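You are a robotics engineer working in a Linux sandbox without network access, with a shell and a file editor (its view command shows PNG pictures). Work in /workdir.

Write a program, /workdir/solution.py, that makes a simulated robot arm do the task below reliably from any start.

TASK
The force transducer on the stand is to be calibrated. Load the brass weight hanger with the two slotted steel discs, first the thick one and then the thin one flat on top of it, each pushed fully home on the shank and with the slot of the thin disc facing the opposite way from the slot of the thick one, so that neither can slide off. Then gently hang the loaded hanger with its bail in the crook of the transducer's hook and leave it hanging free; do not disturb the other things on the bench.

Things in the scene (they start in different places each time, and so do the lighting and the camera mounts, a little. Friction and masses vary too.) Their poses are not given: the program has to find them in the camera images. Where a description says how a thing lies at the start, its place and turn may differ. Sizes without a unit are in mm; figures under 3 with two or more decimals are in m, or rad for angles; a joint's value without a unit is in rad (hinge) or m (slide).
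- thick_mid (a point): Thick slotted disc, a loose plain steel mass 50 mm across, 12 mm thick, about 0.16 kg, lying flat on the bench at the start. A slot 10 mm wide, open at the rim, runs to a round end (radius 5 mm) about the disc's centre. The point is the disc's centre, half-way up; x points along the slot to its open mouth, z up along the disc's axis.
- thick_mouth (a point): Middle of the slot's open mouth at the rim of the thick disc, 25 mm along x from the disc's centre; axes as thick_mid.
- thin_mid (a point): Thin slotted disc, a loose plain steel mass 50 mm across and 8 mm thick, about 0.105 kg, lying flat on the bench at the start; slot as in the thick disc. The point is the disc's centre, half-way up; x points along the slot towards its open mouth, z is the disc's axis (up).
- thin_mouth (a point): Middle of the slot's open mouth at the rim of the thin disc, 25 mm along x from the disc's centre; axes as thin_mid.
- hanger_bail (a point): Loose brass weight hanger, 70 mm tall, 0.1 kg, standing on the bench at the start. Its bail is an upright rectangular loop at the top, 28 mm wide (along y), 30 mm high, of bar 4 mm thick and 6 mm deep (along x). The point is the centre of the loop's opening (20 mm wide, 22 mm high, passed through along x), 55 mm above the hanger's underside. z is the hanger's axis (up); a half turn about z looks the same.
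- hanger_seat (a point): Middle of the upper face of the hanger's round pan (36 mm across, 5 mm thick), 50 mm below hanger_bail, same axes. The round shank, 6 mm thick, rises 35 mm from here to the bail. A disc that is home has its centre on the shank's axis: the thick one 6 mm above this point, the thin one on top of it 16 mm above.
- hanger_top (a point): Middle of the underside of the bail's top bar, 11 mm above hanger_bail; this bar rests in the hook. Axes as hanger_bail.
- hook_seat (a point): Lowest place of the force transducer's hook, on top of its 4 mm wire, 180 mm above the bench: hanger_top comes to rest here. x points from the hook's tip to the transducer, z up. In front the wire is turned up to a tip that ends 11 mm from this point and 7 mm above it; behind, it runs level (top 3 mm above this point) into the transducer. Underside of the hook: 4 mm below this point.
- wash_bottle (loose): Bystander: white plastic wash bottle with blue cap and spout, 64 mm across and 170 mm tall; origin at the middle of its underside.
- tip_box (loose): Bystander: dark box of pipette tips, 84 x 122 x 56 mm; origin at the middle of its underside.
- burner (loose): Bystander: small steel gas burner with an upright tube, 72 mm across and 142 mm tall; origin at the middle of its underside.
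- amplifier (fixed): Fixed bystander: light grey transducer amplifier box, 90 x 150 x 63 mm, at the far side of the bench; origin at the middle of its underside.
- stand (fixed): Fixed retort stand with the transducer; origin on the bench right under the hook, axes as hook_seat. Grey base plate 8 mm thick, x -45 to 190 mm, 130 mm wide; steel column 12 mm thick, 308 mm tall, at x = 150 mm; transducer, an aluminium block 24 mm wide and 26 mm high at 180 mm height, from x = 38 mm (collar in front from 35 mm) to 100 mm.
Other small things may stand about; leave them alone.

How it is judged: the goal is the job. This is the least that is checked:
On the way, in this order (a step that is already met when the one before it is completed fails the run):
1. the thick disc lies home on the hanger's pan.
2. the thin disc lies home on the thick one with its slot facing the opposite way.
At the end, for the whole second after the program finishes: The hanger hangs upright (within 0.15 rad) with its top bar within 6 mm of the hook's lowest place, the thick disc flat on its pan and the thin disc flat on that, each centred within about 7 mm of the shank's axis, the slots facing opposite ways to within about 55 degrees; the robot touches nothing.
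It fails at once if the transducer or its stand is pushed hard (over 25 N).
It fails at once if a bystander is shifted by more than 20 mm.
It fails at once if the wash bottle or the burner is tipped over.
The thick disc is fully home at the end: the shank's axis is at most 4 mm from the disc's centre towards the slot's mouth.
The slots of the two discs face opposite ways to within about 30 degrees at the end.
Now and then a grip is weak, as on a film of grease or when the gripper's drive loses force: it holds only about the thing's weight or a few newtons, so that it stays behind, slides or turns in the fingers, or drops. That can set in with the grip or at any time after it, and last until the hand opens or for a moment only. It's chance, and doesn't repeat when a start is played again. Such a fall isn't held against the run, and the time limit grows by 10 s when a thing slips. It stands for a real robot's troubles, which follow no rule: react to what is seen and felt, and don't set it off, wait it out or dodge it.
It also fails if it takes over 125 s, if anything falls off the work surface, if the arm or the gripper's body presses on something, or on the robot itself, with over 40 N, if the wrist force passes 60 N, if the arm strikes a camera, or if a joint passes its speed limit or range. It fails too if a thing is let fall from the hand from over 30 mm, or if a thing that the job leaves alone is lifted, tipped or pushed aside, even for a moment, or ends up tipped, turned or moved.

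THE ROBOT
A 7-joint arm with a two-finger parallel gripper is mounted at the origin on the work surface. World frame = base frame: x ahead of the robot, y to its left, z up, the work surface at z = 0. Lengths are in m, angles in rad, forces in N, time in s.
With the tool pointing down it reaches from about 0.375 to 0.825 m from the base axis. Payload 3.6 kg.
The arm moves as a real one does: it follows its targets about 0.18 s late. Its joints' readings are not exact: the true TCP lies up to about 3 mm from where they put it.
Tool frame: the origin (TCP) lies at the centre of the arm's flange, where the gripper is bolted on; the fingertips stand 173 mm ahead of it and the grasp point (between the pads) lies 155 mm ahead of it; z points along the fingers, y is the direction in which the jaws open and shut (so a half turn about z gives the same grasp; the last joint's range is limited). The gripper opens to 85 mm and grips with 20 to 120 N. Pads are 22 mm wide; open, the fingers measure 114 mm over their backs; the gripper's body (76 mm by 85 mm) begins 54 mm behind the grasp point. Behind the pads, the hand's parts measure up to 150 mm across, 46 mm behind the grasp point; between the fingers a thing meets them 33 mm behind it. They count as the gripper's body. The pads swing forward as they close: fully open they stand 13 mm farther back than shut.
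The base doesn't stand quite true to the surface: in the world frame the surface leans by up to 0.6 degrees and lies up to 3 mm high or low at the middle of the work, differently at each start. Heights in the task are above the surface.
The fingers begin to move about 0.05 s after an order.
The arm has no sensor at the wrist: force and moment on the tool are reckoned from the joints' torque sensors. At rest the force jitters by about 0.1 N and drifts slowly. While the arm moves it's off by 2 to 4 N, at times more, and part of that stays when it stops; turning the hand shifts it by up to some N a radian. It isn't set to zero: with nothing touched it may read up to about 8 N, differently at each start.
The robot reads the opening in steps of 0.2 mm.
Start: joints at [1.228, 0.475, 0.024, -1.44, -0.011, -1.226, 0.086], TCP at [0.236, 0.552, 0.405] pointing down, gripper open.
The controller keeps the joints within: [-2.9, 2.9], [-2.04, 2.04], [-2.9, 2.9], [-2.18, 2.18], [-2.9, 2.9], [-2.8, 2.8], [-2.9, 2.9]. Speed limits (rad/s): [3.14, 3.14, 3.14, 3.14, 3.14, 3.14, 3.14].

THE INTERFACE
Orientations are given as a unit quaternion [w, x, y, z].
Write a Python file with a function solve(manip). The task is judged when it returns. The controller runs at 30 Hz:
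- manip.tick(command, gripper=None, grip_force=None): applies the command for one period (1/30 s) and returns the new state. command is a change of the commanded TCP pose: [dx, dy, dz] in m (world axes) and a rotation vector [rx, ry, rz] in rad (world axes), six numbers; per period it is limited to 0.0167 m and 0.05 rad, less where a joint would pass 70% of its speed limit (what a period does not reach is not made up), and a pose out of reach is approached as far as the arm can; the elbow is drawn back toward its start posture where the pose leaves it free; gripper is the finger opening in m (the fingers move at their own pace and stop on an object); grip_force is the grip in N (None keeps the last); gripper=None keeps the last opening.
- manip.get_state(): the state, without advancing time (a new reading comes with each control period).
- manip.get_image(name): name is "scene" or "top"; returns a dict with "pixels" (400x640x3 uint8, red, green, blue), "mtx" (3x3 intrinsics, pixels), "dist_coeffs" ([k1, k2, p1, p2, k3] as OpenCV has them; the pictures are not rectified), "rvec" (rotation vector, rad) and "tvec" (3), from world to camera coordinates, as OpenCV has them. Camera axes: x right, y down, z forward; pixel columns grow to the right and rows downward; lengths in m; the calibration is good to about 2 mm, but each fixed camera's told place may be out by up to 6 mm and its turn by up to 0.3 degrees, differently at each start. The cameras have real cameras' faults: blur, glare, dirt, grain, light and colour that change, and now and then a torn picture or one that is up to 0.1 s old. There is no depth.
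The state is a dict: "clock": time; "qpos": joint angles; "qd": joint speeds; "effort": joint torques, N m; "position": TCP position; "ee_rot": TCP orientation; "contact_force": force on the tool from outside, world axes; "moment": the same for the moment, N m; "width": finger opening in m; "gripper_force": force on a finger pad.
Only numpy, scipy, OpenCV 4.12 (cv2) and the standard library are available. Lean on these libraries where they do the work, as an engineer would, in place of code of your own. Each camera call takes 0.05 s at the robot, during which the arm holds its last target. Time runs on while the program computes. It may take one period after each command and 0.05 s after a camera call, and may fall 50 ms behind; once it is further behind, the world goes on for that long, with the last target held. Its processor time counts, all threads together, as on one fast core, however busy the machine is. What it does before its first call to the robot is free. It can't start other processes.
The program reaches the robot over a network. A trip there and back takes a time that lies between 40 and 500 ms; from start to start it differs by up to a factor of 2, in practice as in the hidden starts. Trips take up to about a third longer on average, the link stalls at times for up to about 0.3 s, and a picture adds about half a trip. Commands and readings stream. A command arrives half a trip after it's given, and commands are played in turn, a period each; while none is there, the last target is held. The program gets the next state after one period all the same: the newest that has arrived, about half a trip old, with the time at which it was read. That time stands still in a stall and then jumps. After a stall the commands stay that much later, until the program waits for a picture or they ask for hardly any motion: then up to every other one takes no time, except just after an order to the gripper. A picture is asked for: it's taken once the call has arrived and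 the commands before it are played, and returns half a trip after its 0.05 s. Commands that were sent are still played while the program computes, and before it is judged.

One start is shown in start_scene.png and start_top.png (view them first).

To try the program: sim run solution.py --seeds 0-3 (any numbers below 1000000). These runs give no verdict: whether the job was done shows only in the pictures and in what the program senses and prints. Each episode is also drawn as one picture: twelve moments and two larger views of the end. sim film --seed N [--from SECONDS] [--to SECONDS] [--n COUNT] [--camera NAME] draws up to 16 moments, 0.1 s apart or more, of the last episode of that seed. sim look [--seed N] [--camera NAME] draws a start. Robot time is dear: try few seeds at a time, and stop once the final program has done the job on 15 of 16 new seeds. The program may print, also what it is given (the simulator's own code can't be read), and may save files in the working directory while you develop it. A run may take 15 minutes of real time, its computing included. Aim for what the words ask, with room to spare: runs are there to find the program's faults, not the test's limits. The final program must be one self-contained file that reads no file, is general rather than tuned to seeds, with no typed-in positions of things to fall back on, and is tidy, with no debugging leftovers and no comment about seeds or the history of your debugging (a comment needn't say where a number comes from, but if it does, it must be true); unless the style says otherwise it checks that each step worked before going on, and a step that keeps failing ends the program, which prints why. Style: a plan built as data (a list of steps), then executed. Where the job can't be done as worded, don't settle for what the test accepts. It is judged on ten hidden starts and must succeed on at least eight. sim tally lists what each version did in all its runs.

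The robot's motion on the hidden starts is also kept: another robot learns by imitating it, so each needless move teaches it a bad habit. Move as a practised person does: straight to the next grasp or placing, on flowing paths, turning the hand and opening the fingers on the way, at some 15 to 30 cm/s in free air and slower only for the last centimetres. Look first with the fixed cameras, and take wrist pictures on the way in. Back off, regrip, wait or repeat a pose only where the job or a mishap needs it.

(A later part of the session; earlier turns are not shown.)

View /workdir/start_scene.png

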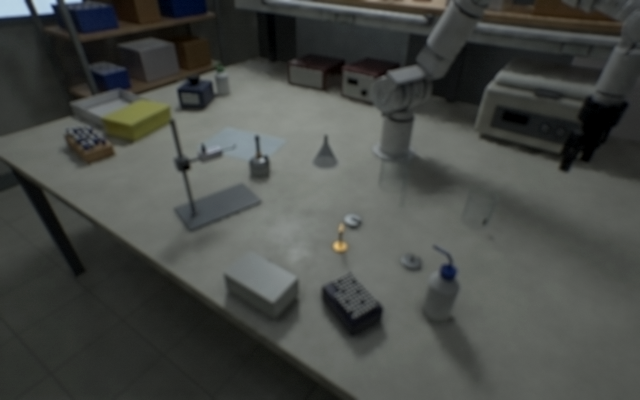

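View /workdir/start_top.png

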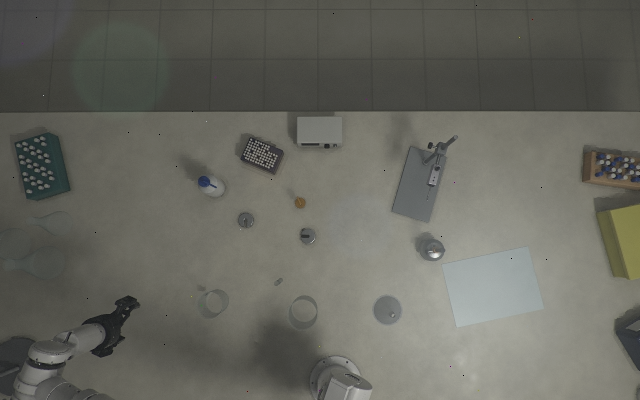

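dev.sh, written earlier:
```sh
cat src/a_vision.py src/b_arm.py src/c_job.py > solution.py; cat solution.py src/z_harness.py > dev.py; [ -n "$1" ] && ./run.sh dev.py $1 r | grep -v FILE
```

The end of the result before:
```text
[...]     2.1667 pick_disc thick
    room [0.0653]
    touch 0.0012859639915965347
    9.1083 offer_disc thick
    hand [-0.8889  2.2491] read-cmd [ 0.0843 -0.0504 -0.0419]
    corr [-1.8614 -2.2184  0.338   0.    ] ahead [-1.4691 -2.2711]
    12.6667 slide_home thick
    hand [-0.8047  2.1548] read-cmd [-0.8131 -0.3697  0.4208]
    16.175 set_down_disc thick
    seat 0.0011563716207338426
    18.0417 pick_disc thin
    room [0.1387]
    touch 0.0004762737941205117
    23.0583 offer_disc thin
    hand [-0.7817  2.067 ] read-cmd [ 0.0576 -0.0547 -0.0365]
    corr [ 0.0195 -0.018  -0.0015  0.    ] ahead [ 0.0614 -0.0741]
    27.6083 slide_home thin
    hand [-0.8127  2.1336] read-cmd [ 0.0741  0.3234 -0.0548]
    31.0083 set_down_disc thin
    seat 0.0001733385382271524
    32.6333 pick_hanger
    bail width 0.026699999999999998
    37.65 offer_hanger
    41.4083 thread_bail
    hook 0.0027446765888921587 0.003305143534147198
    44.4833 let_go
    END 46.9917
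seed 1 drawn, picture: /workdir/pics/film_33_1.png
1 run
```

```bash
cd /workdir; cat > show.py <<'E'
import sys,pickle
from solution import *
rows=[]
seeds=sys.argv[1:];S=400 if len(seeds)==1 else 190
for s in seeds:
    log,pics=pickle.load(open(f'data/r{s}.pkl','rb'));T=[]
    for n,c,im,st,info in pics[5:]:
        ph=Photo([im]);p=info['stand']-[0,0,.03] if n in('','let_go','check_hanging') else st['position']-[0,0,.16]
        if c=='top' and n: p=info['hanger']
        q=cv2.getRectSubPix(im['pixels'],(51,51),tuple(ph.project(p).round()))[...,::-1].astype(float)
        q=cv2.resize(np.clip(q/np.percentile(q,90,(0,1))*220,0,255).astype(np.uint8),(S,S),interpolation=2);cv2.putText(q,f'{s} {n}',(2,12),0,.4,(0,0,255));T.append(q)
    k=1900//S
    T+=[T[0]*0]*(-len(T)%k);rows+=[np.hstack(T[i:i+k]) for i in range(0,len(T),k)]
cv2.imwrite('pics/a.png',np.vstack(rows))
E
python3 show.py 1; cat > tr.py <<'E'
import sys,pickle,numpy as np
np.set_printoptions(precision=1,suppress=True,linewidth=200)
log,pics=pickle.load(open(f'data/r{sys.argv[1]}.pkl','rb'))
for n,p,g,s in log[::int(sys.argv[4])]:
    if float(sys.argv[2])<s['clock']<float(sys.argv[3]):print(n[:9],f"{s['clock']:.2f}",p[:3]*1000,(s['position']-p[:3])*1000,s['contact_force'],f"{g*1000:.1f} {s['width']*1000:.1f} {s['gripper_force']:.1f}")
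E
python3 tr.py 1 5.5 19 4; python3 tr.py 1 35 46 4
```

View /workdir/pics/a.png

View /workdir/pics/film_33_1.png

```text
pick_disc 5.58 [591.3 213.  173.3] [-8.1  3.3 70.5] [-5.8 -1.5 -0.1] 68.0 68.0 0.0
pick_disc 5.72 [591.3 213.  173.3] [-0.2 -1.7 44.2] [-4.4 -1.2 -0.9] 68.0 68.0 0.0
pick_disc 5.85 [591.3 213.  173.3] [ 1.8 -3.4 20.7] [-4.8 -2.2 -1. ] 68.0 68.0 0.0
pick_disc 5.98 [591.3 213.  173.3] [ 1.2 -2.3  6.8] [-7.2 -1.3 -1. ] 68.0 68.0 0.0
pick_disc 6.12 [591.3 213.  173.1] [ 0.7 -0.9  2.5] [-4.2 -0.7 -1. ] 68.0 68.0 0.0
pick_disc 6.24 [591.3 213.  172.3] [0.  0.4 1.4] [-5.4 -0.1  0.1] 68.0 68.0 0.0
pick_disc 6.38 [591.3 213.  171.5] [-0.9  2.2  0.3] [-5.7 -1.  -0.3] 68.0 68.0 0.0
pick_disc 6.51 [591.3 213.  170.7] [-1.6  3.5 -0.2] [-2.5 -0.7 -0.9] 68.0 68.0 0.0
pick_disc 6.62 [591.3 213.  169.9] [-0.8  1.6  1.1] [-2.5  0.   0.1] 68.0 68.0 0.0
pick_disc 6.76 [591.3 213.  169.1] [-0.2  0.5  2.1] [-3.8 -0.3  0.1] 68.0 68.0 0.0
pick_disc 6.92 [591.3 213.  168.3] [ 0.  -0.   2.5] [-3.2  0.9 -0.6] 68.0 68.0 0.0
pick_disc 7.05 [591.3 213.  167.5] [ 0.1 -0.1  2.7] [-1.8 -0.  -0.5] 68.0 68.0 0.0
pick_disc 7.18 [591.3 213.  166.7] [ 0.1 -0.1  2.8] [-3.9 -0.4 -0.5] 68.0 68.0 0.0
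pick_disc 7.31 [591.3 213.  165.9] [ 0.1 -0.1  2.9] [-4.5 -0.5  0.6] 68.0 68.0 0.0
pick_disc 7.45 [591.3 213.  165.1] [ 0.1 -0.1  2.9] [-5.4 -0.7  0. ] 68.0 68.0 0.0
pick_disc 7.58 [591.3 213.  164.3] [ 0.1 -0.1  2.9] [-5.3 -0.6  0.7] 68.0 68.0 0.0
pick_disc 7.72 [591.3 213.  163.6] [ 0.1 -0.   3.3] [-4.2  0.2  5.3] 68.0 68.0 2.4
pick_disc 7.85 [591.3 213.  168.4] [ 0.1 -0.  -1.6] [-4.8  0.4 10.4] 68.0 68.0 4.8
pick_disc 7.97 [591.3 213.  171.5] [ 0.1 -0.  -4.7] [-5.9 -0.4 15.1] 68.0 68.0 7.2
pick_disc 8.10 [591.3 213.  173. ] [ 0.1  0.  -6.3] [-6.5 -0.7 16.2] 68.0 68.0 7.5
pick_disc 8.25 [591.3 213.  173. ] [-0.  -0.  -5.9] [-4.6  0.1  0.5] 62.3 68.0 0.0
pick_disc 8.38 [591.3 213.  173. ] [-0.1 -0.1 -3.7] [-4.4 -0.5  0.5] 56.6 68.0 0.0
pick_disc 8.53 [591.3 213.  173. ] [ 0.  -0.1 -1.1] [-4.6  0.1 -0.6] 50.9 65.7 0.0
pick_disc 8.62 [591.3 213.  173. ] [ 0.  -0.1 -0.5] [-4.9 -0.   0. ] 35.0 61.4 0.0
pick_disc 8.76 [591.3 213.  173. ] [ 0.  -0.1 -0.2] [-5.1 -0.1 -0.3] 35.0 55.7 0.0
pick_disc 8.91 [591.3 213.  173. ] [ 0.1 -0.   0. ] [-5.4 -0.6  0.4] 35.0 49.7 9.6
pick_disc 9.05 [591.3 213.  173. ] [0.1 0.  0.4] [-5.1  0.5  2. ] 35.0 48.2 52.2
offer_dis 9.18 [591.2 212.9 174.4] [ 0.3  0.1 -1. ] [-4.9  0.4  3.1] 35.0 48.2 52.3
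offer_dis 9.32 [589.5 211.5 185.5] [  1.9   1.5 -12.1] [-5.5  0.8  4.2] 35.0 48.2 52.5
offer_dis 9.44 [585.  207.7 196.5] [  6.4   5.3 -23.1] [-5.5  0.7  4.3] 35.0 48.2 52.5
offer_dis 9.57 [577.4 201.3 197.7] [ 13.9  11.7 -24.2] [-4.7  0.7 -1.1] 35.0 48.2 51.9
offer_dis 9.71 [566.9 192.4 197.4] [ 23.4  19.8 -19.1] [-3.8  1.4 -2.8] 35.0 48.2 51.8
offer_dis 9.83 [553.9 181.4 197.1] [34.1 28.7 -8.6] [-3.9 -1.1 -2.7] 35.0 48.2 51.8
offer_dis 9.97 [540.3 170.  196.7] [42.4 35.6 -1.3] [-3.7 -1.2 -4.3] 35.0 48.2 51.8
offer_dis 10.10 [527.8 159.4 196.4] [46.5 39.   0.7] [-3.8 -0.7 -1.9] 35.0 48.2 51.8
offer_dis 10.25 [517.9 151.1 196.2] [43.7 36.5  1.1] [-3.7 -0.7 -2.9] 35.0 48.2 51.8
offer_dis 10.38 [511.1 145.4 195. ] [37.6 31.2  2.1] [-4.2 -0.1 -1.4] 35.0 48.2 51.8
offer_dis 10.50 [507.4 142.2 189.1] [30.  24.7  7.8] [-1.3  0.1 -2.8] 35.0 48.2 51.8
offer_dis 10.65 [506.3 141.3 184.1] [17.9 14.4 12.6] [-2.3 -0.9 -2.2] 35.0 48.2 51.8
offer_dis 10.77 [506.3 141.2 183.9] [10.5  7.2 12.5] [-3.1 -1.9 -1.9] 35.0 48.2 51.8
offer_dis 10.90 [506.3 141.2 183.9] [4.8 0.8 9.4] [-1.6 -2.2 -2.2] 35.0 48.2 51.8
offer_dis 11.05 [506.3 141.2 183.9] [ 2.2 -2.8  6. ] [-0.9 -1.5 -1.8] 35.0 48.2 51.8
offer_dis 11.16 [506.3 141.2 183.9] [ 1.4 -2.1  3.8] [-1.2 -2.7 -2.2] 35.0 48.2 51.8
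offer_dis 11.32 [506.3 141.2 183.9] [ 0.2 -1.2  1.3] [-1.1 -3.  -2.2] 35.0 48.2 51.8
offer_dis 11.45 [506.3 141.2 183.9] [-1.1 -0.6 -0. ] [-0.7 -3.2 -1.6] 35.0 48.2 51.8
offer_dis 11.57 [506.3 141.2 183.9] [-1.4  0.4 -0.5] [-0.3 -2.9 -2.7] 35.0 48.2 51.8
offer_dis 11.72 [506.3 141.2 183.9] [-1.1  1.9 -0.3] [-1.7 -3.3 -3.2] 35.0 48.2 51.8
offer_dis 11.84 [506.3 141.2 183.9] [-0.8  2.  -0.2] [-2.3 -5.  -2.6] 35.0 48.2 51.8
offer_dis 11.98 [506.3 141.2 183.9] [-0.3  0.8 -0.1] [-1.4 -3.7 -2.6] 35.0 48.2 51.8
offer_dis 12.12 [506.3 141.2 183.9] [-0.   0.3 -0.1] [-1.3 -3.8 -2.1] 35.0 48.2 51.8
slide_hom 12.72 [506.1 141.1 183.9] [ 0.2  0.1 -0. ] [-2.4 -2.7 -0.7] 35.0 48.2 51.8
slide_hom 12.87 [504.7 140.4 183.9] [ 1.6  0.8 -0.1] [-2.5 -2.6 -0.7] 35.0 48.2 51.8
slide_hom 12.99 [502.7 139.2 184. ] [ 3.7  2.  -0.2] [-2.3 -2.7 -0.7] 35.0 48.2 51.8
slide_hom 13.12 [500.3 137.8 184.1] [ 5.8  3.2 -0.2] [-2.3 -2.8 -0.9] 35.0 48.2 51.8
slide_hom 13.27 [497.3 136.2 184.1] [ 8.5  4.5 -0.2] [-2.2 -2.  -0.8] 35.0 48.2 51.8
slide_hom 13.39 [494.1 134.6 184.2] [11.   5.5 -0.7] [-1.4 -2.1 -0.4] 35.0 48.2 51.8
slide_hom 13.53 [491.2 133.4 184.2] [10.9  5.3 -1.9] [-0.4 -1.4 -2.2] 35.0 48.2 51.8
slide_hom 13.67 [487.9 131.9 184.2] [11.1  5.1 -1.4] [-0.4 -1.5 -2.3] 35.0 48.2 51.8
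slide_hom 13.79 [484.2 130.3 184.2] [11.9  5.2 -0.7] [-0.2 -0.8 -4.8] 35.0 48.2 51.8
slide_hom 13.90 [480.5 128.8 184.2] [13.2  5.6 -0.3] [-2.6 -0.4 -4.2] 35.0 48.2 51.8
slide_hom 14.07 [476.8 127.2 184.2] [12.9  5.5 -0.1] [-2.2 -1.5 -2. ] 35.0 48.2 51.8
slide_hom 14.19 [473.2 125.6 184.2] [13.3  5.6 -0. ] [-0.  -1.2 -2.1] 35.0 48.2 51.8
slide_hom 14.33 [469.5 124.  184.2] [13.1  5.6 -0. ] [-2.4 -2.5 -1.8] 35.0 48.2 51.8
slide_hom 14.47 [465.8 122.5 184.2] [13.1  5.5 -0. ] [-2.2 -1.7 -3.5] 35.0 48.2 51.8
slide_hom 14.59 [462.6 121.1 184.2] [12.9  5.5 -0. ] [-0.6  0.  -2.6] 35.0 48.2 51.8
slide_hom 14.73 [460.2 120.  184.2] [11.5  4.9 -0. ] [-0.8 -2.2 -1.2] 35.0 48.2 51.8
slide_hom 14.87 [458.5 119.3 184.2] [ 9.6  4.  -0. ] [-2.  -0.5 -3.2] 35.0 48.2 51.8
slide_hom 14.99 [457.7 119.  184.2] [ 7.2  3.  -0. ] [-1.1 -3.1 -2.2] 35.0 48.2 51.8
slide_hom 15.12 [457.5 118.9 184.2] [ 4.3  1.8 -0. ] [-2.7 -4.  -0.2] 35.0 48.2 51.8
slide_hom 15.26 [457.5 118.9 184.2] [2.2 0.9 0. ] [-0.9 -2.  -4.2] 35.0 48.2 51.8
slide_hom 15.39 [457.5 118.9 184.2] [ 0.9  0.3 -0. ] [-1.3 -2.3 -3.1] 35.0 48.2 51.8
slide_hom 15.53 [457.5 118.9 184.2] [ 0.3  0.  -0. ] [-0.9 -2.6 -3.2] 35.0 48.2 51.8
slide_hom 15.65 [457.5 118.9 184.2] [ 0.  -0.   0.1] [-1.4 -2.9 -3.6] 35.0 48.2 51.8
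set_down_ 16.28 [457.5 118.9 182.9] [-0.4 -0.2  2. ] [-3.1 -1.9 -2.8] 35.0 48.2 51.8
set_down_ 16.44 [457.5 118.9 181.1] [-0.  -0.1  3.8] [-3.1 -2.8 -2.2] 35.0 48.2 51.8
set_down_ 16.57 [457.5 118.9 180.7] [ 0.1 -0.   3.9] [-3.3 -2.6 -2.4] 35.0 48.2 51.8
set_down_ 16.70 [457.5 118.9 180.7] [-0.1 -0.1  2.9] [-4.  -2.7 -1.1] 35.0 48.2 51.8
set_down_ 16.82 [457.5 118.9 180.2] [-0.1 -0.1  1.9] [-3.6 -2.9 -1.9] 35.0 48.2 51.8
set_down_ 16.94 [457.5 118.9 179.5] [-0.1 -0.1  1.6] [-2.8 -2.1 -2. ] 35.0 48.2 51.8
set_down_ 17.09 [457.5 118.9 178.9] [ 0.  -0.1  1.9] [-2.9 -2.5 -1.9] 35.0 48.2 51.8
set_down_ 17.23 [457.5 118.9 178.2] [ 0.  -0.1  2.2] [-2.9 -1.2 -1.4] 35.0 48.2 51.8
set_down_ 17.38 [457.5 118.9 177.5] [ 0.  -0.   2.3] [-2.1 -1.8 -2.4] 35.0 48.2 51.8
set_down_ 17.48 [457.5 118.9 176.9] [ 0.1 -0.1  2.5] [-2.7 -1.6  2. ] 35.0 48.2 52.2
set_down_ 17.64 [457.5 118.9 179.4] [ 0.4 -0.  -0.1] [-4.4 -1.4 10.6] 48.8 48.2 53.1
set_down_ 17.76 [457.5 118.9 179.4] [ 0.6 -0.  -0.2] [-5.4 -0.5 16.2] 55.2 48.2 53.6
set_down_ 17.90 [457.5 118.9 179.4] [ 0.9 -0.  -0.2] [-5.8 -0.4 22.5] 60.0 48.2 54.2
set_down_ 18.04 [457.5 118.9 179.4] [ 0.8  0.1 -0.4] [-3.1 -0.4 -0.5] 60.0 51.4 0.0
pick_disc 18.18 [457.5 118.9 186.3] [ 0.5  0.1 -7.3] [-1.9 -2.5  0.2] 60.0 57.7 0.0
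pick_disc 18.31 [457.5 118.9 210.4] [  0.2  -0.  -31.2] [-1.3 -3.4  0.4] 60.0 60.0 0.0
pick_disc 18.44 [457.1 120.4 237.8] [  0.4  -1.7 -58.6] [-2.8 -2.8  0.7] 60.0 60.0 0.0
pick_disc 18.55 [455.1 127.9 247.5] [  2.1  -9.3 -67.6] [-1.9 -2.8 -1.4] 60.0 60.0 0.0
pick_disc 18.70 [451.  142.9 245.4] [  6.4 -24.7 -49.7] [-1.7 -0.8 -1.6] 61.0 60.0 0.0
pick_disc 18.84 [444.8 165.3 241.7] [ 13.2 -47.2 -20.3] [-2.3 -3.6  0. ] 62.3 60.0 0.0
pick_disc 18.97 [436.7 194.9 236.9] [ 20.7 -74.7   1. ] [-0.6 -4.2 -0.7] 63.6 60.0 0.0
pick_hang 35.09 [462.7 120.9 217. ] [1.1 1.  0.5] [-4.2  1.9  1. ] 60.0 60.0 0.0
pick_hang 35.23 [462.7 120.9 217. ] [ 0.7  0.5 -0.5] [-4.7  2.1  1.2] 60.0 60.0 0.0
pick_hang 35.86 [462.7 120.9 217. ] [ 0.1 -0.1 -0. ] [-5.7  1.3  0.6] 60.0 60.0 0.0
pick_hang 35.99 [462.7 120.9 217. ] [ 0.1 -0.1 -0. ] [-5.6  1.   0.8] 54.3 60.0 0.0
pick_hang 36.12 [462.7 120.9 217. ] [ 0.1 -0.  -0. ] [-5.7  1.   0.7] 48.7 60.0 0.0
pick_hang 36.26 [462.7 120.9 217. ] [ 0.  -0.  -0.1] [-5.8  1.4  0.7] 43.0 57.5 0.0
pick_hang 36.38 [462.7 120.9 217. ] [ 0. -0. -0.] [-5.9  1.4  0.9] 37.3 52.0 0.0
pick_hang 36.52 [462.7 120.9 217. ] [ 0.  -0.1 -0. ] [-5.8  1.1  0.4] 31.7 46.1 0.0
pick_hang 36.66 [462.7 120.9 217. ] [ 0.  -0.1 -0. ] [-5.8  0.8  0.4] 26.0 40.4 0.0
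pick_hang 36.77 [462.7 120.9 217. ] [ 0.  -0.1 -0. ] [-5.5  1.   0.4] 13.0 35.4 0.0
pick_hang 36.91 [462.7 120.9 217. ] [ 0.4 -0.  -0. ] [-4.4 -0.8  1.4] 13.0 29.7 0.0
pick_hang 37.06 [462.7 120.9 217. ] [0.6 0.  0.3] [-2.7  0.1  3.4] 13.0 26.7 49.1
offer_han 37.68 [462.7 120.8 217.3] [ 0.2  0.  -0.1] [-1.7  0.9  5. ] 13.0 26.7 49.4
offer_han 37.81 [464.  118.5 227.2] [ -1.1   2.3 -10. ] [-1.6  1.   5.3] 13.0 26.7 49.4
offer_han 37.95 [468.7 110.3 244.9] [ -5.8  10.5 -27.8] [-1.7  1.   5.2] 13.0 26.7 49.4
offer_han 38.07 [477.2  95.6 256.3] [-14.4  25.1 -39.1] [-2.7  1.  -2.3] 13.0 26.7 49.2
offer_han 38.22 [489.4  74.4 264.2] [-27.8  44.2 -41.9] [-2.6  0.6 -5.8] 13.0 26.7 49.4
offer_han 38.35 [505.   47.3 274.3] [-40.5  66.7 -39.6] [-3.1  0.7 -4.3] 13.0 26.7 49.4
offer_han 38.48 [521.9  17.9 285.1] [-50.3  85.7 -36.6] [-4.6  3.1 -3.2] 13.0 26.7 49.4
offer_han 38.62 [538.8 -11.5 296. ] [-57.4  98.1 -38. ] [-3.5  1.2 -3.2] 13.0 26.7 49.4
offer_han 38.74 [555.7 -40.9 307. ] [-61.7 105.9 -40.2] [-4.3  1.1 -5.5] 13.0 26.7 49.4
offer_han 38.88 [572.4 -70.  317.8] [-62.6 107.8 -40.8] [-4.7 -0.3 -3. ] 13.0 26.7 49.4
offer_han 38.99 [587.5 -95.9 327.4] [-63.2 108.5 -40.6] [-4.1 -0.6 -5.5] 13.0 26.7 49.4
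offer_han 39.15 [ 600.7 -115.6  334.6] [-56.5  93.4 -32.4] [-4.8 -0.2 -3.1] 13.0 26.7 49.4
offer_han 39.25 [ 611.5 -128.7  339.5] [-54.8  84.6 -28.7] [-3.5  0.1 -4. ] 13.0 26.7 49.4
offer_han 39.42 [ 618.6 -135.4  341.9] [-42.1  55.3 -18. ] [-5.1 -1.2 -4.1] 13.0 26.7 49.4
offer_han 39.55 [ 622.7 -136.8  342.4] [-32.9  29.   -9.9] [-3.9 -3.8 -3.8] 13.0 26.7 49.4
offer_han 39.67 [ 625.2 -136.9  342.4] [-23.9  13.6  -3.9] [-5.4 -1.4 -3.5] 13.0 26.7 49.4
offer_han 39.80 [ 625.6 -136.9  342.4] [-15.3   2.5   0.1] [-3.2 -0.6 -4.3] 13.0 26.7 49.4
offer_han 39.85 [ 625.6 -136.9  342.4] [-12.7  -0.1   1. ] [-5.7 -2.9 -3.9] 13.0 26.7 49.4
offer_han 40.08 [ 625.6 -136.9  342.4] [-3.5 -1.8  0.9] [-3.6 -2.8 -3.6] 13.0 26.7 49.4
offer_han 40.22 [ 625.6 -136.9  342.4] [-1.3 -1.7  0.3] [-4.4 -1.  -3.2] 13.0 26.7 49.4
offer_han 40.35 [ 625.6 -136.9  342.4] [-0.3 -0.5  0. ] [-4.9 -1.1 -4.3] 13.0 26.7 49.4
offer_han 40.47 [ 625.6 -136.9  342.4] [ 0.2  0.4 -0. ] [-3.9 -0.8 -3.7] 13.0 26.7 49.4
offer_han 40.62 [ 625.6 -136.9  342.4] [0.3 0.6 0. ] [-3.3 -0.6 -3.5] 13.0 26.7 49.4
offer_han 40.73 [ 625.6 -136.9  342.4] [ 0.2  0.4 -0. ] [-3.6 -1.  -3.9] 13.0 26.7 49.4
offer_han 40.88 [ 625.6 -136.9  342.4] [ 0.1  0.1 -0. ] [-3.  -0.3 -4. ] 13.0 26.7 49.4
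thread_ba 41.52 [ 625.9 -136.9  342.4] [-0.3 -0.1 -0. ] [-2.6 -0.6 -3.4] 13.0 26.7 49.4
thread_ba 41.67 [ 627.4 -136.9  342.4] [-1.7 -0.  -0. ] [-2.7 -0.6 -3.4] 13.0 26.7 49.4
thread_ba 41.82 [ 630.4 -137.   342.4] [-4.7  0.1 -0. ] [-2.9 -0.8 -3.3] 13.0 26.7 49.4
thread_ba 41.95 [ 634.8 -137.2  342.4] [-8.9  0.2 -0. ] [-2.8 -0.4 -3.8] 13.0 26.7 49.4
thread_ba 42.07 [ 640.6 -137.3  342.4] [-14.1   0.4  -0. ] [-2.7 -0.4 -3.6] 13.0 26.7 49.4
thread_ba 42.22 [ 646.4 -137.5  342.4] [-17.4   0.3  -0. ] [-4.2 -1.5 -3.7] 13.0 26.7 49.4
thread_ba 42.35 [ 650.9 -137.6  342.4] [-18.1  -0.2  -0. ] [-3.4 -1.1 -2.9] 13.0 26.7 49.4
thread_ba 42.48 [ 653.8 -137.7  342.4] [-16.1  -0.5  -0. ] [-3.9 -0.2 -5.2] 13.0 26.7 49.4
thread_ba 42.62 [ 655.3 -137.8  341.5] [-11.8  -0.3   0.8] [-4.2 -0.3 -4.2] 13.0 26.7 49.4
thread_ba 42.72 [ 655.6 -137.8  339.4] [-8.3 -0.2  2.8] [-4.3 -2.3 -5.8] 13.0 26.7 49.4
thread_ba 42.88 [ 655.6 -137.8  336.8] [-3.4  0.   5.4] [-5.3 -2.9 -5.6] 13.0 26.7 49.4
thread_ba 43.02 [ 655.6 -137.8  334.5] [-1.2 -0.   7.3] [-4.7 -1.3 -3.8] 13.0 26.7 49.4
thread_ba 43.15 [ 655.6 -137.8  333.3] [-0.5  0.   7. ] [-4.4 -1.2 -3.2] 13.0 26.7 49.4
thread_ba 43.28 [ 655.6 -137.8  333.2] [0.4 0.2 5.5] [-4.9 -0.8 -4. ] 13.0 26.7 49.4
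thread_ba 43.40 [ 655.6 -137.8  333.2] [1.3 0.3 4.2] [-2.5 -1.6 -4.4] 13.0 26.7 49.4
thread_ba 43.55 [ 655.6 -137.8  333.2] [1.  0.5 1.7] [-1.  -1.8 -5. ] 13.0 26.7 49.4
thread_ba 43.67 [ 655.6 -137.8  332.9] [0.5 0.2 1. ] [-2.  -2.2 -5.7] 13.0 26.7 49.4
thread_ba 43.82 [ 655.6 -137.8  332.6] [ 0.5 -0.1  1. ] [-0.5 -2.4 -4.5] 13.0 26.7 49.4
thread_ba 43.95 [ 655.6 -137.8  332.3] [ 0.5 -0.2  1.1] [-1.3 -3.3 -4. ] 13.0 26.7 49.4
thread_ba 44.08 [ 655.6 -137.8  331.9] [ 0.6 -0.2  1.2] [-1.5 -2.9 -3.4] 13.0 26.7 49.4
thread_ba 44.21 [ 655.6 -137.8  331.6] [ 0.5 -0.2  1.3] [-1.2 -2.3 -2.7] 13.0 26.7 49.4
thread_ba 44.34 [ 655.6 -137.8  331.3] [ 0.5 -0.2  1.5] [-0.3 -2.7 -2.4] 13.0 26.7 49.5
thread_ba 44.48 [ 655.6 -137.8  332.6] [ 0.4 -0.1 -0. ] [ 0.3 -2.7 -0.9] 13.0 26.7 49.6
let_go 44.62 [ 655.6 -137.8  332.6] [ 0.4 -0.1 -0.2] [ 1.4 -3.  -0.8] 30.2 26.7 49.8
let_go 44.73 [ 655.6 -137.8  332.6] [ 0.4 -0.1 -0.4] [ 2.6 -3.3  0. ] 36.1 26.7 49.9
let_go 44.88 [ 655.6 -137.8  332.6] [ 0.3 -0.  -0.5] [ 2.8 -3.6  0.4] 42.1 26.7 50.1
let_go 45.02 [ 655.6 -137.8  332.6] [-0.9  0.1 -0.9] [-2.4 -2.6 -1.1] 48.0 33.6 0.0
let_go 45.15 [ 654.9 -137.7  334. ] [-0.2  0.  -2.3] [-3.  -2.8 -1.2] 48.0 39.0 0.0
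let_go 45.28 [ 651.6 -137.6  340.7] [ 3.4 -0.1 -9. ] [-2.6 -1.7 -0. ] 48.0 44.9 0.0
let_go 45.41 [ 645.6 -137.5  352.6] [  9.4  -0.3 -20.9] [-1.2 -1.5 -0.5] 48.0 48.1 0.0
let_go 45.54 [ 639.  -137.3  366. ] [ 16.1  -0.5 -34.3] [-1.7 -1.4 -1. ] 48.0 48.1 0.0
let_go 45.68 [ 632.4 -137.1  379. ] [ 21.3  -0.8 -43.5] [-1.5 -2.8 -0.8] 48.0 48.1 0.0
let_go 45.81 [ 627.6 -137.   388.8] [ 22.1  -0.8 -43.1] [-2.3 -2.  -0.3] 48.0 48.1 0.0
let_go 45.92 [ 625.8 -136.9  392.4] [ 18.7  -0.5 -36.1] [-4.  -0.4  0.5] 48.0 48.1 0.0
```

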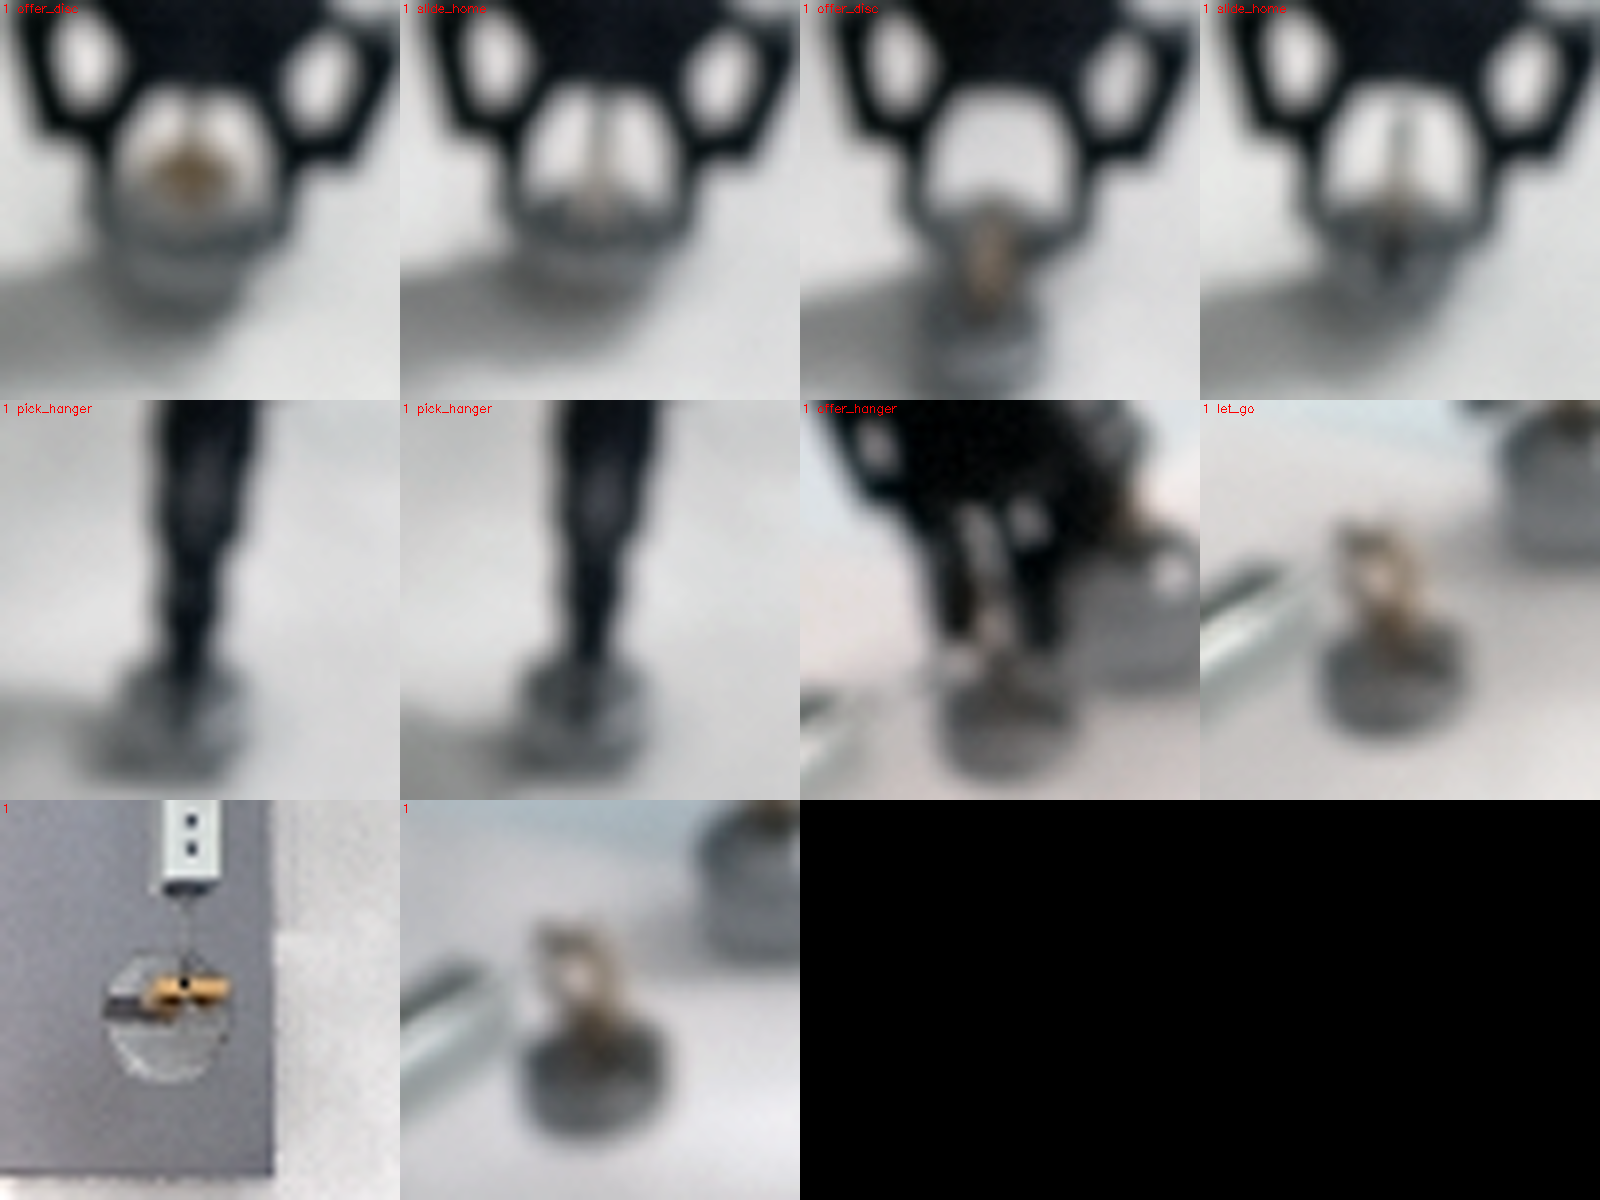

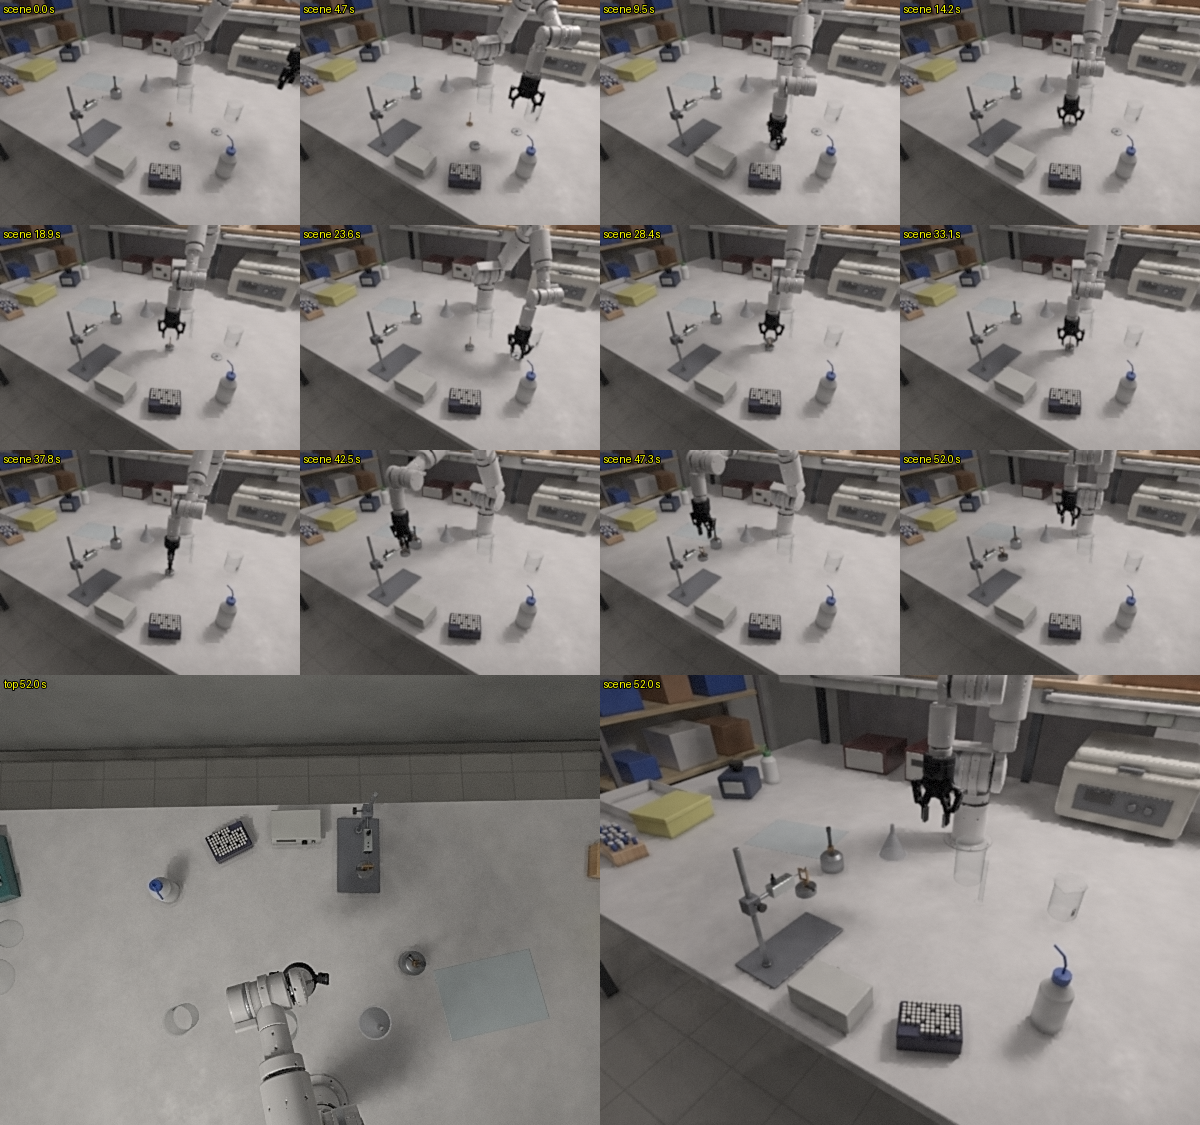

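```bash
cd /workdir; sed -i 's/max(disc.seat + 0.003, THIN/max(disc.seat + 0.004, THIN/' src/c_job.py; sed -i "s/^        print(job.arm.state\['clock'\].*$//" src/c_job.py; sed -i 's/^GRIP_FORCE = 50/GRIP_FORCE = 40/' src/b_arm.py; time bash dev.sh 4-11; python3 show.py 4 5 6 7 8 9 10 11
```

View /workdir/pics/a.png

```text
seed 4: ran (14.27 s, 0.54 s of it while the program computed)
  peaks (forces smoothed over 0.04 s; joint_speed as a share of its limit): {'wrist_N': 18.92, 'joint_speed': 0.18}
  printed:
    odds 15.953592693051883 bail 2.5283976150807335 [(array([0.5155, 0.2215, 0.0002]), np.float64(3.360803013905498)), (array([0.5202, 0.3264, 0.0002]), np.float64(4.6446736551719))] [0.5494 0.1364 0.0002] [ 0.5618 -0.1743  0.0002]
    room [0.0075]
    touch 0.0038059279462263093
    ecent call last):
      File "/workdir/dev.py", line 962, in solve
        try: _solve(s)
             ~~~~~~^^^
      File "/workdir/dev.py", line 938, in solve
        action(job, *args)
        ~~~~~~^^^^^^^^^^^^
      File "/workdir/dev.py", line 845, in offer_disc
        arm.follow(route(arm.pose, goal, 2 * DISC_R, self.posts(disc), (DISC_R, TIP_GAP), rise=0.025, drop=0.012))
        ~~~~~~~~~~^^^^^^^^^^^^^^^^^^^^^^^^^^^^^^^^^^^^^^^^^^^^^^^^^^^^^^^^^^^^^^^^^^^^^^^^^^^^^^^^^^^^^^^^^^^^^^^^
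      File "/workdir/dev.py", line 600, in follow
        self.check_grip()
        ~~~~~~~~~~~~~~~^^
      File "/workdir/dev.py", line 591, in check_grip
        raise Mishap("it slipped out of the fingers")
    program.Mishap: it slipped out of the fingers
    
    END 8.9583
seed 5: ran (54.48 s, 0.61 s of it while the program computed)
  peaks (forces smoothed over 0.04 s; joint_speed as a share of its limit): {'wrist_N': 26.72, 'joint_speed': 0.36}
  printed:
    odds 14.162709801644784 bail 2.8274215221339523 [(array([ 0.6528,  0.1691, -0.0002]), np.float64(4.4758825090192325)), (array([ 0.5158,  0.2383, -0.0002]), np.float64(3.491704883529931))] [ 0.4827  0.008  -0.0002] [ 0.6349 -0.1532 -0.0002]
    room [0.0455]
    touch 0.0014100459998477822
    hand [-1.7001 -0.2983] read-cmd [-0.1298 -0.1383 -1.4736]
    corr [ 0.7216  0.1534 -0.5886  0.    ] ahead [1.8462 1.4158]
    hand [-1.63   -0.4245] read-cmd [ 0.0563 -0.0511 -0.0319]
    seat -0.0011842197579718383
    room [0.1416]
    touch 0.00139988798429312
    hand [-1.5811 -0.5071] read-cmd [ 0.0451 -0.0858 -0.0166]
    corr [ 0.3652  0.1947 -0.003   0.    ] ahead [0.0405 0.0244]
    hand [-1.599  -0.4034] read-cmd [ 0.0671 -0.0765 -0.0093]
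    seat 0.0010643592996633089
    bail width 0.027055999999999997
    hook 0.00032541687439358036 0.003291647926154815
    END 49.5167
seed 6: ran (53.18 s, 0.57 s of it while the program computed)
  peaks (forces smoothed over 0.04 s; joint_speed as a share of its limit): {'wrist_N': 24.9, 'joint_speed': 0.44}
  printed:
    odds 18.964155582622904 bail 3.0701087768849398 [(array([ 0.4017,  0.3082, -0.    ]), np.float64(5.655669548620644)), (array([ 0.5533,  0.3293, -0.    ]), np.float64(5.109279154791375))] [ 0.4559 -0.1172 -0.    ] [ 0.5346 -0.2271 -0.    ]
    room [0.0756]
    touch 0.004991842965368056
    hand [-1.6665  0.7132] read-cmd [-0.8996  0.2136 -0.4574]
    corr [-0.4693  3.2693  0.2564  0.    ] ahead [-0.9554  0.3704]
    hand [-1.5832  0.6673] read-cmd [ 0.0063 -0.2631 -0.0315]
    seat 0.0015369145005895424
    room [0.0632]
    touch -0.000605186057891908
    hand [-1.534   0.7391] read-cmd [ 0.0443 -0.0781 -0.0244]
    corr [ 0.1194 -0.059  -0.0001  0.    ] ahead [0.0571 0.067 ]
    hand [-1.5971  0.5856] read-cmd [ 0.0636 -0.045  -0.0282]
    seat -0.00030115256818724623
    bail width 0.027055999999999997
    hook -2.541896790575482e-05 0.0028357601496074043
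    END 48.6333
seed 7: ran (54.8 s, 0.62 s of it while the program computed)
  peaks (forces smoothed over 0.04 s; joint_speed as a share of its limit): {'wrist_N': 31.46, 'joint_speed': 0.35}
  printed:
    odds -17.38857959859 bail 1.9274428051733936 [(array([0.4639, 0.3386, 0.0007]), np.float64(4.5809556609182)), (array([0.3607, 0.2703, 0.0006]), np.float64(2.1252777286842317))] [0.5841 0.0587 0.0006] [ 0.546  -0.1108  0.0006]
    room [0.0439]
    touch 0.0035077740872404652
    hand [ 1.2473 -0.2105] read-cmd [ 0.0577 -0.0925 -0.0175]
    corr [-0.272  -0.3653  0.2716  0.    ] ahead [-0.4641 -1.2434]
    hand [1.2211 0.0562] read-cmd [ 0.0533 -0.0494 -0.0359]
    seat -0.0010688738516455853
    room [0.2323]
    touch -0.0007857300166820682
    hand [ 0.971  -0.4411] read-cmd [ 0.0538 -0.1277 -0.0118]
    corr [ 0.1382  0.2516 -0.0033  0.    ] ahead [0.1978 0.3591]
    hand [ 1.1153 -0.1291] read-cmd [ 0.9111  0.1044 -0.8894]
    seat 0.0010600027051988203
    bail width 0.026878
    hook 0.00034507966198549234 0.0030856017599220622
    END 50.1167
seed 8: ran (53.4 s, 0.55 s of it while the program computed)
  peaks (forces smoothed over 0.04 s; joint_speed as a share of its limit): {'wrist_N': 20.98, 'joint_speed': 0.32}
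  printed:
    odds -21.037658881999278 bail 1.5613982453375075 [(array([ 0.4988,  0.3563, -0.0012]), np.float64(1.6154347861496017)), (array([ 0.6553,  0.1713, -0.0012]), np.float64(5.351057957847068))] [ 0.6116  0.0698 -0.0011] [ 0.4909 -0.1927 -0.001 ]
    room [0.0534]
    touch 0.001922552227356486
    hand [-1.5129  1.8799] read-cmd [-0.0137 -0.1071 -0.769 ]
    corr [-1.5342  1.6123 -0.3782  0.    ] ahead [0.01   1.6956]
    hand [-1.6841  1.8138] read-cmd [ 0.5441  0.0297 -0.4996]
    seat 0.0006938688669519688
    room [0.0214]
    touch -0.00022579444125233532
    hand [-1.8545  1.9302] read-cmd [ 0.0525 -0.0935 -0.0178]
    corr [-0.1615  0.0918 -0.0004  0.    ] ahead [-0.0931  0.1248]
    hand [-1.6876  1.7794] read-cmd [ 0.2034 -0.0293  0.1741]
    seat 0.0036879644829158897
    bail width 0.027055999999999997
    hook -0.0027667104092224948 0.004019381982420177
    END 49.0917
seed 9: stopped at 20.13 s: the force at the wrist passed 60 N (20.13 s, 0.51 s of it while the program computed)
  peaks (forces smoothed over 0.04 s; joint_speed as a share of its limit): {'wrist_N': 60.41, 'joint_speed': 0.38}
  printed:
    odds 8.72201579556098 bail 0.26687333484856024 [(array([ 0.503 ,  0.3719, -0.0003]), np.float64(1.7332922447092494)), (array([ 0.4057,  0.1785, -0.0003]), np.float64(2.685610178205364))] [ 0.4181  0.1023 -0.0003] [ 0.649  -0.1267 -0.0002]
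    room [0.0951]
    touch -1.7597778776389514e-05
    hand [0.7996 0.547 ] read-cmd [ 0.0853 -0.19   -0.0234]
    corr [ 0.3445 -0.1793 -0.005   0.    ] ahead [ 0.1405 -0.1908]
    hand [0.7788 0.6263] read-cmd [ 0.0737 -0.0461 -0.1137]
    seat 0.001273176582089558
    room [0.0124]
    touch 0.015365716301217256
seed 10: ran (52.4 s, 0.58 s of it while the program computed)
  peaks (forces smoothed over 0.04 s; joint_speed as a share of its limit): {'wrist_N': 33.65, 'joint_speed': 0.3}
  printed:
    odds 20.103327403125455 bail 0.5032913243927963 [(array([ 0.4204,  0.2901, -0.0005]), np.float64(3.9858878372493813)), (array([ 0.6306,  0.2001, -0.0005]), np.float64(2.016669985705664))] [ 0.4893  0.0554 -0.0005] [ 0.6319 -0.2292 -0.0004]
    room [0.1332]
    touch 0.005150154081862423
    hand [0.5404 1.3691] read-cmd [ 0.0536 -0.0594 -0.0297]
    corr [ 0.6666 -0.1483 -0.342   0.    ] ahead [ 1.7731 -0.315 ]
    hand [0.5941 1.3527] read-cmd [ 0.0756 -0.186  -0.0169]
    seat 0.0003069336798681155
    room [-0.002]
    touch -0.0009593166748487533
    hand [0.6159 1.194 ] read-cmd [-0.0148 -0.0798 -0.5791]
    corr [ 0.1818  0.0609 -0.0044  0.    ] ahead [0.1511 0.1325]
    hand [0.5904 1.3708] read-cmd [ 0.0635 -0.066  -0.0189]
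    seat 3.325894472461233e-05
    bail width 0.027946
    hook 0.0037145998204716757 0.00339764016942902
    END 47.275
seed 11: ran (37.62 s, 0.55 s of it while the program computed)
  peaks (forces smoothed over 0.04 s; joint_speed as a share of its limit): {'wrist_N': 25.04, 'joint_speed': 0.48}
  printed:
    odds 29.039109721778342 bail 1.4287781565230107 [(array([ 0.3623,  0.3224, -0.0006]), np.float64(3.075357231862541)), (array([ 0.6006,  0.2164, -0.0005]), np.float64(3.8031544968665827))] [ 0.506   0.1252 -0.0005] [ 0.5493 -0.3241 -0.0003]
    room [0.1656]
    touch -0.0031035245801733754
    hand [-1.2957 -0.5752] read-cmd [ 0.0536 -0.0867 -0.0167]
    corr [ 2.5926  2.9781 -0.4714  0.    ] ahead [0.9118 2.436 ]
    hand [-1.3678 -0.4334] read-cmd [ 0.0746 -0.0673 -0.0088]
    seat 0.0008987259623252364
    room [0.0498]
    touch 0.000233834913623613
    hand [-1.482  -0.4866] read-cmd [ 0.05   -0.0679 -0.0151]
    corr [-0.0495  0.0832 -0.0011  0.    ] ahead [-0.003   0.0962]
    hand [-1.3594 -0.4322] read-cmd [ 0.1331 -0.3798 -0.0329]
    Traceback (most recent call last):
      File "/workdir/dev.py", line 962, in solve
        try: _solve(s)
             ~~~~~~^^^
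      File "/workdir/dev.py", line 938, in solve
        action(job, *args)
        ~~~~~~^^^^^^^^^^^^
      File "/workdir/dev.py", line 876, in set_down_disc
        print('seat',z-rest)
                     ~^~~~~
    TypeError: unsupported operand type(s) for -: 'NoneType' and 'float'
    
    END 32.5833
seed 4 drawn, picture: /workdir/pics/film_41_4.png
seed 5 drawn, picture: /workdir/pics/film_41_5.png
seed 6 drawn, picture: /workdir/pics/film_41_6.png
seed 7 drawn, picture: /workdir/pics/film_41_7.png
seed 8 drawn, picture: /workdir/pics/film_41_8.png
seed 9 drawn, picture: /workdir/pics/film_41_9.png
seed 10 drawn, picture: /workdir/pics/film_41_10.png
seed 11 drawn, picture: /workdir/pics/film_41_11.png
8 run

real	2m43.131s
user	0m0.051s
sys	0m0.060s
```

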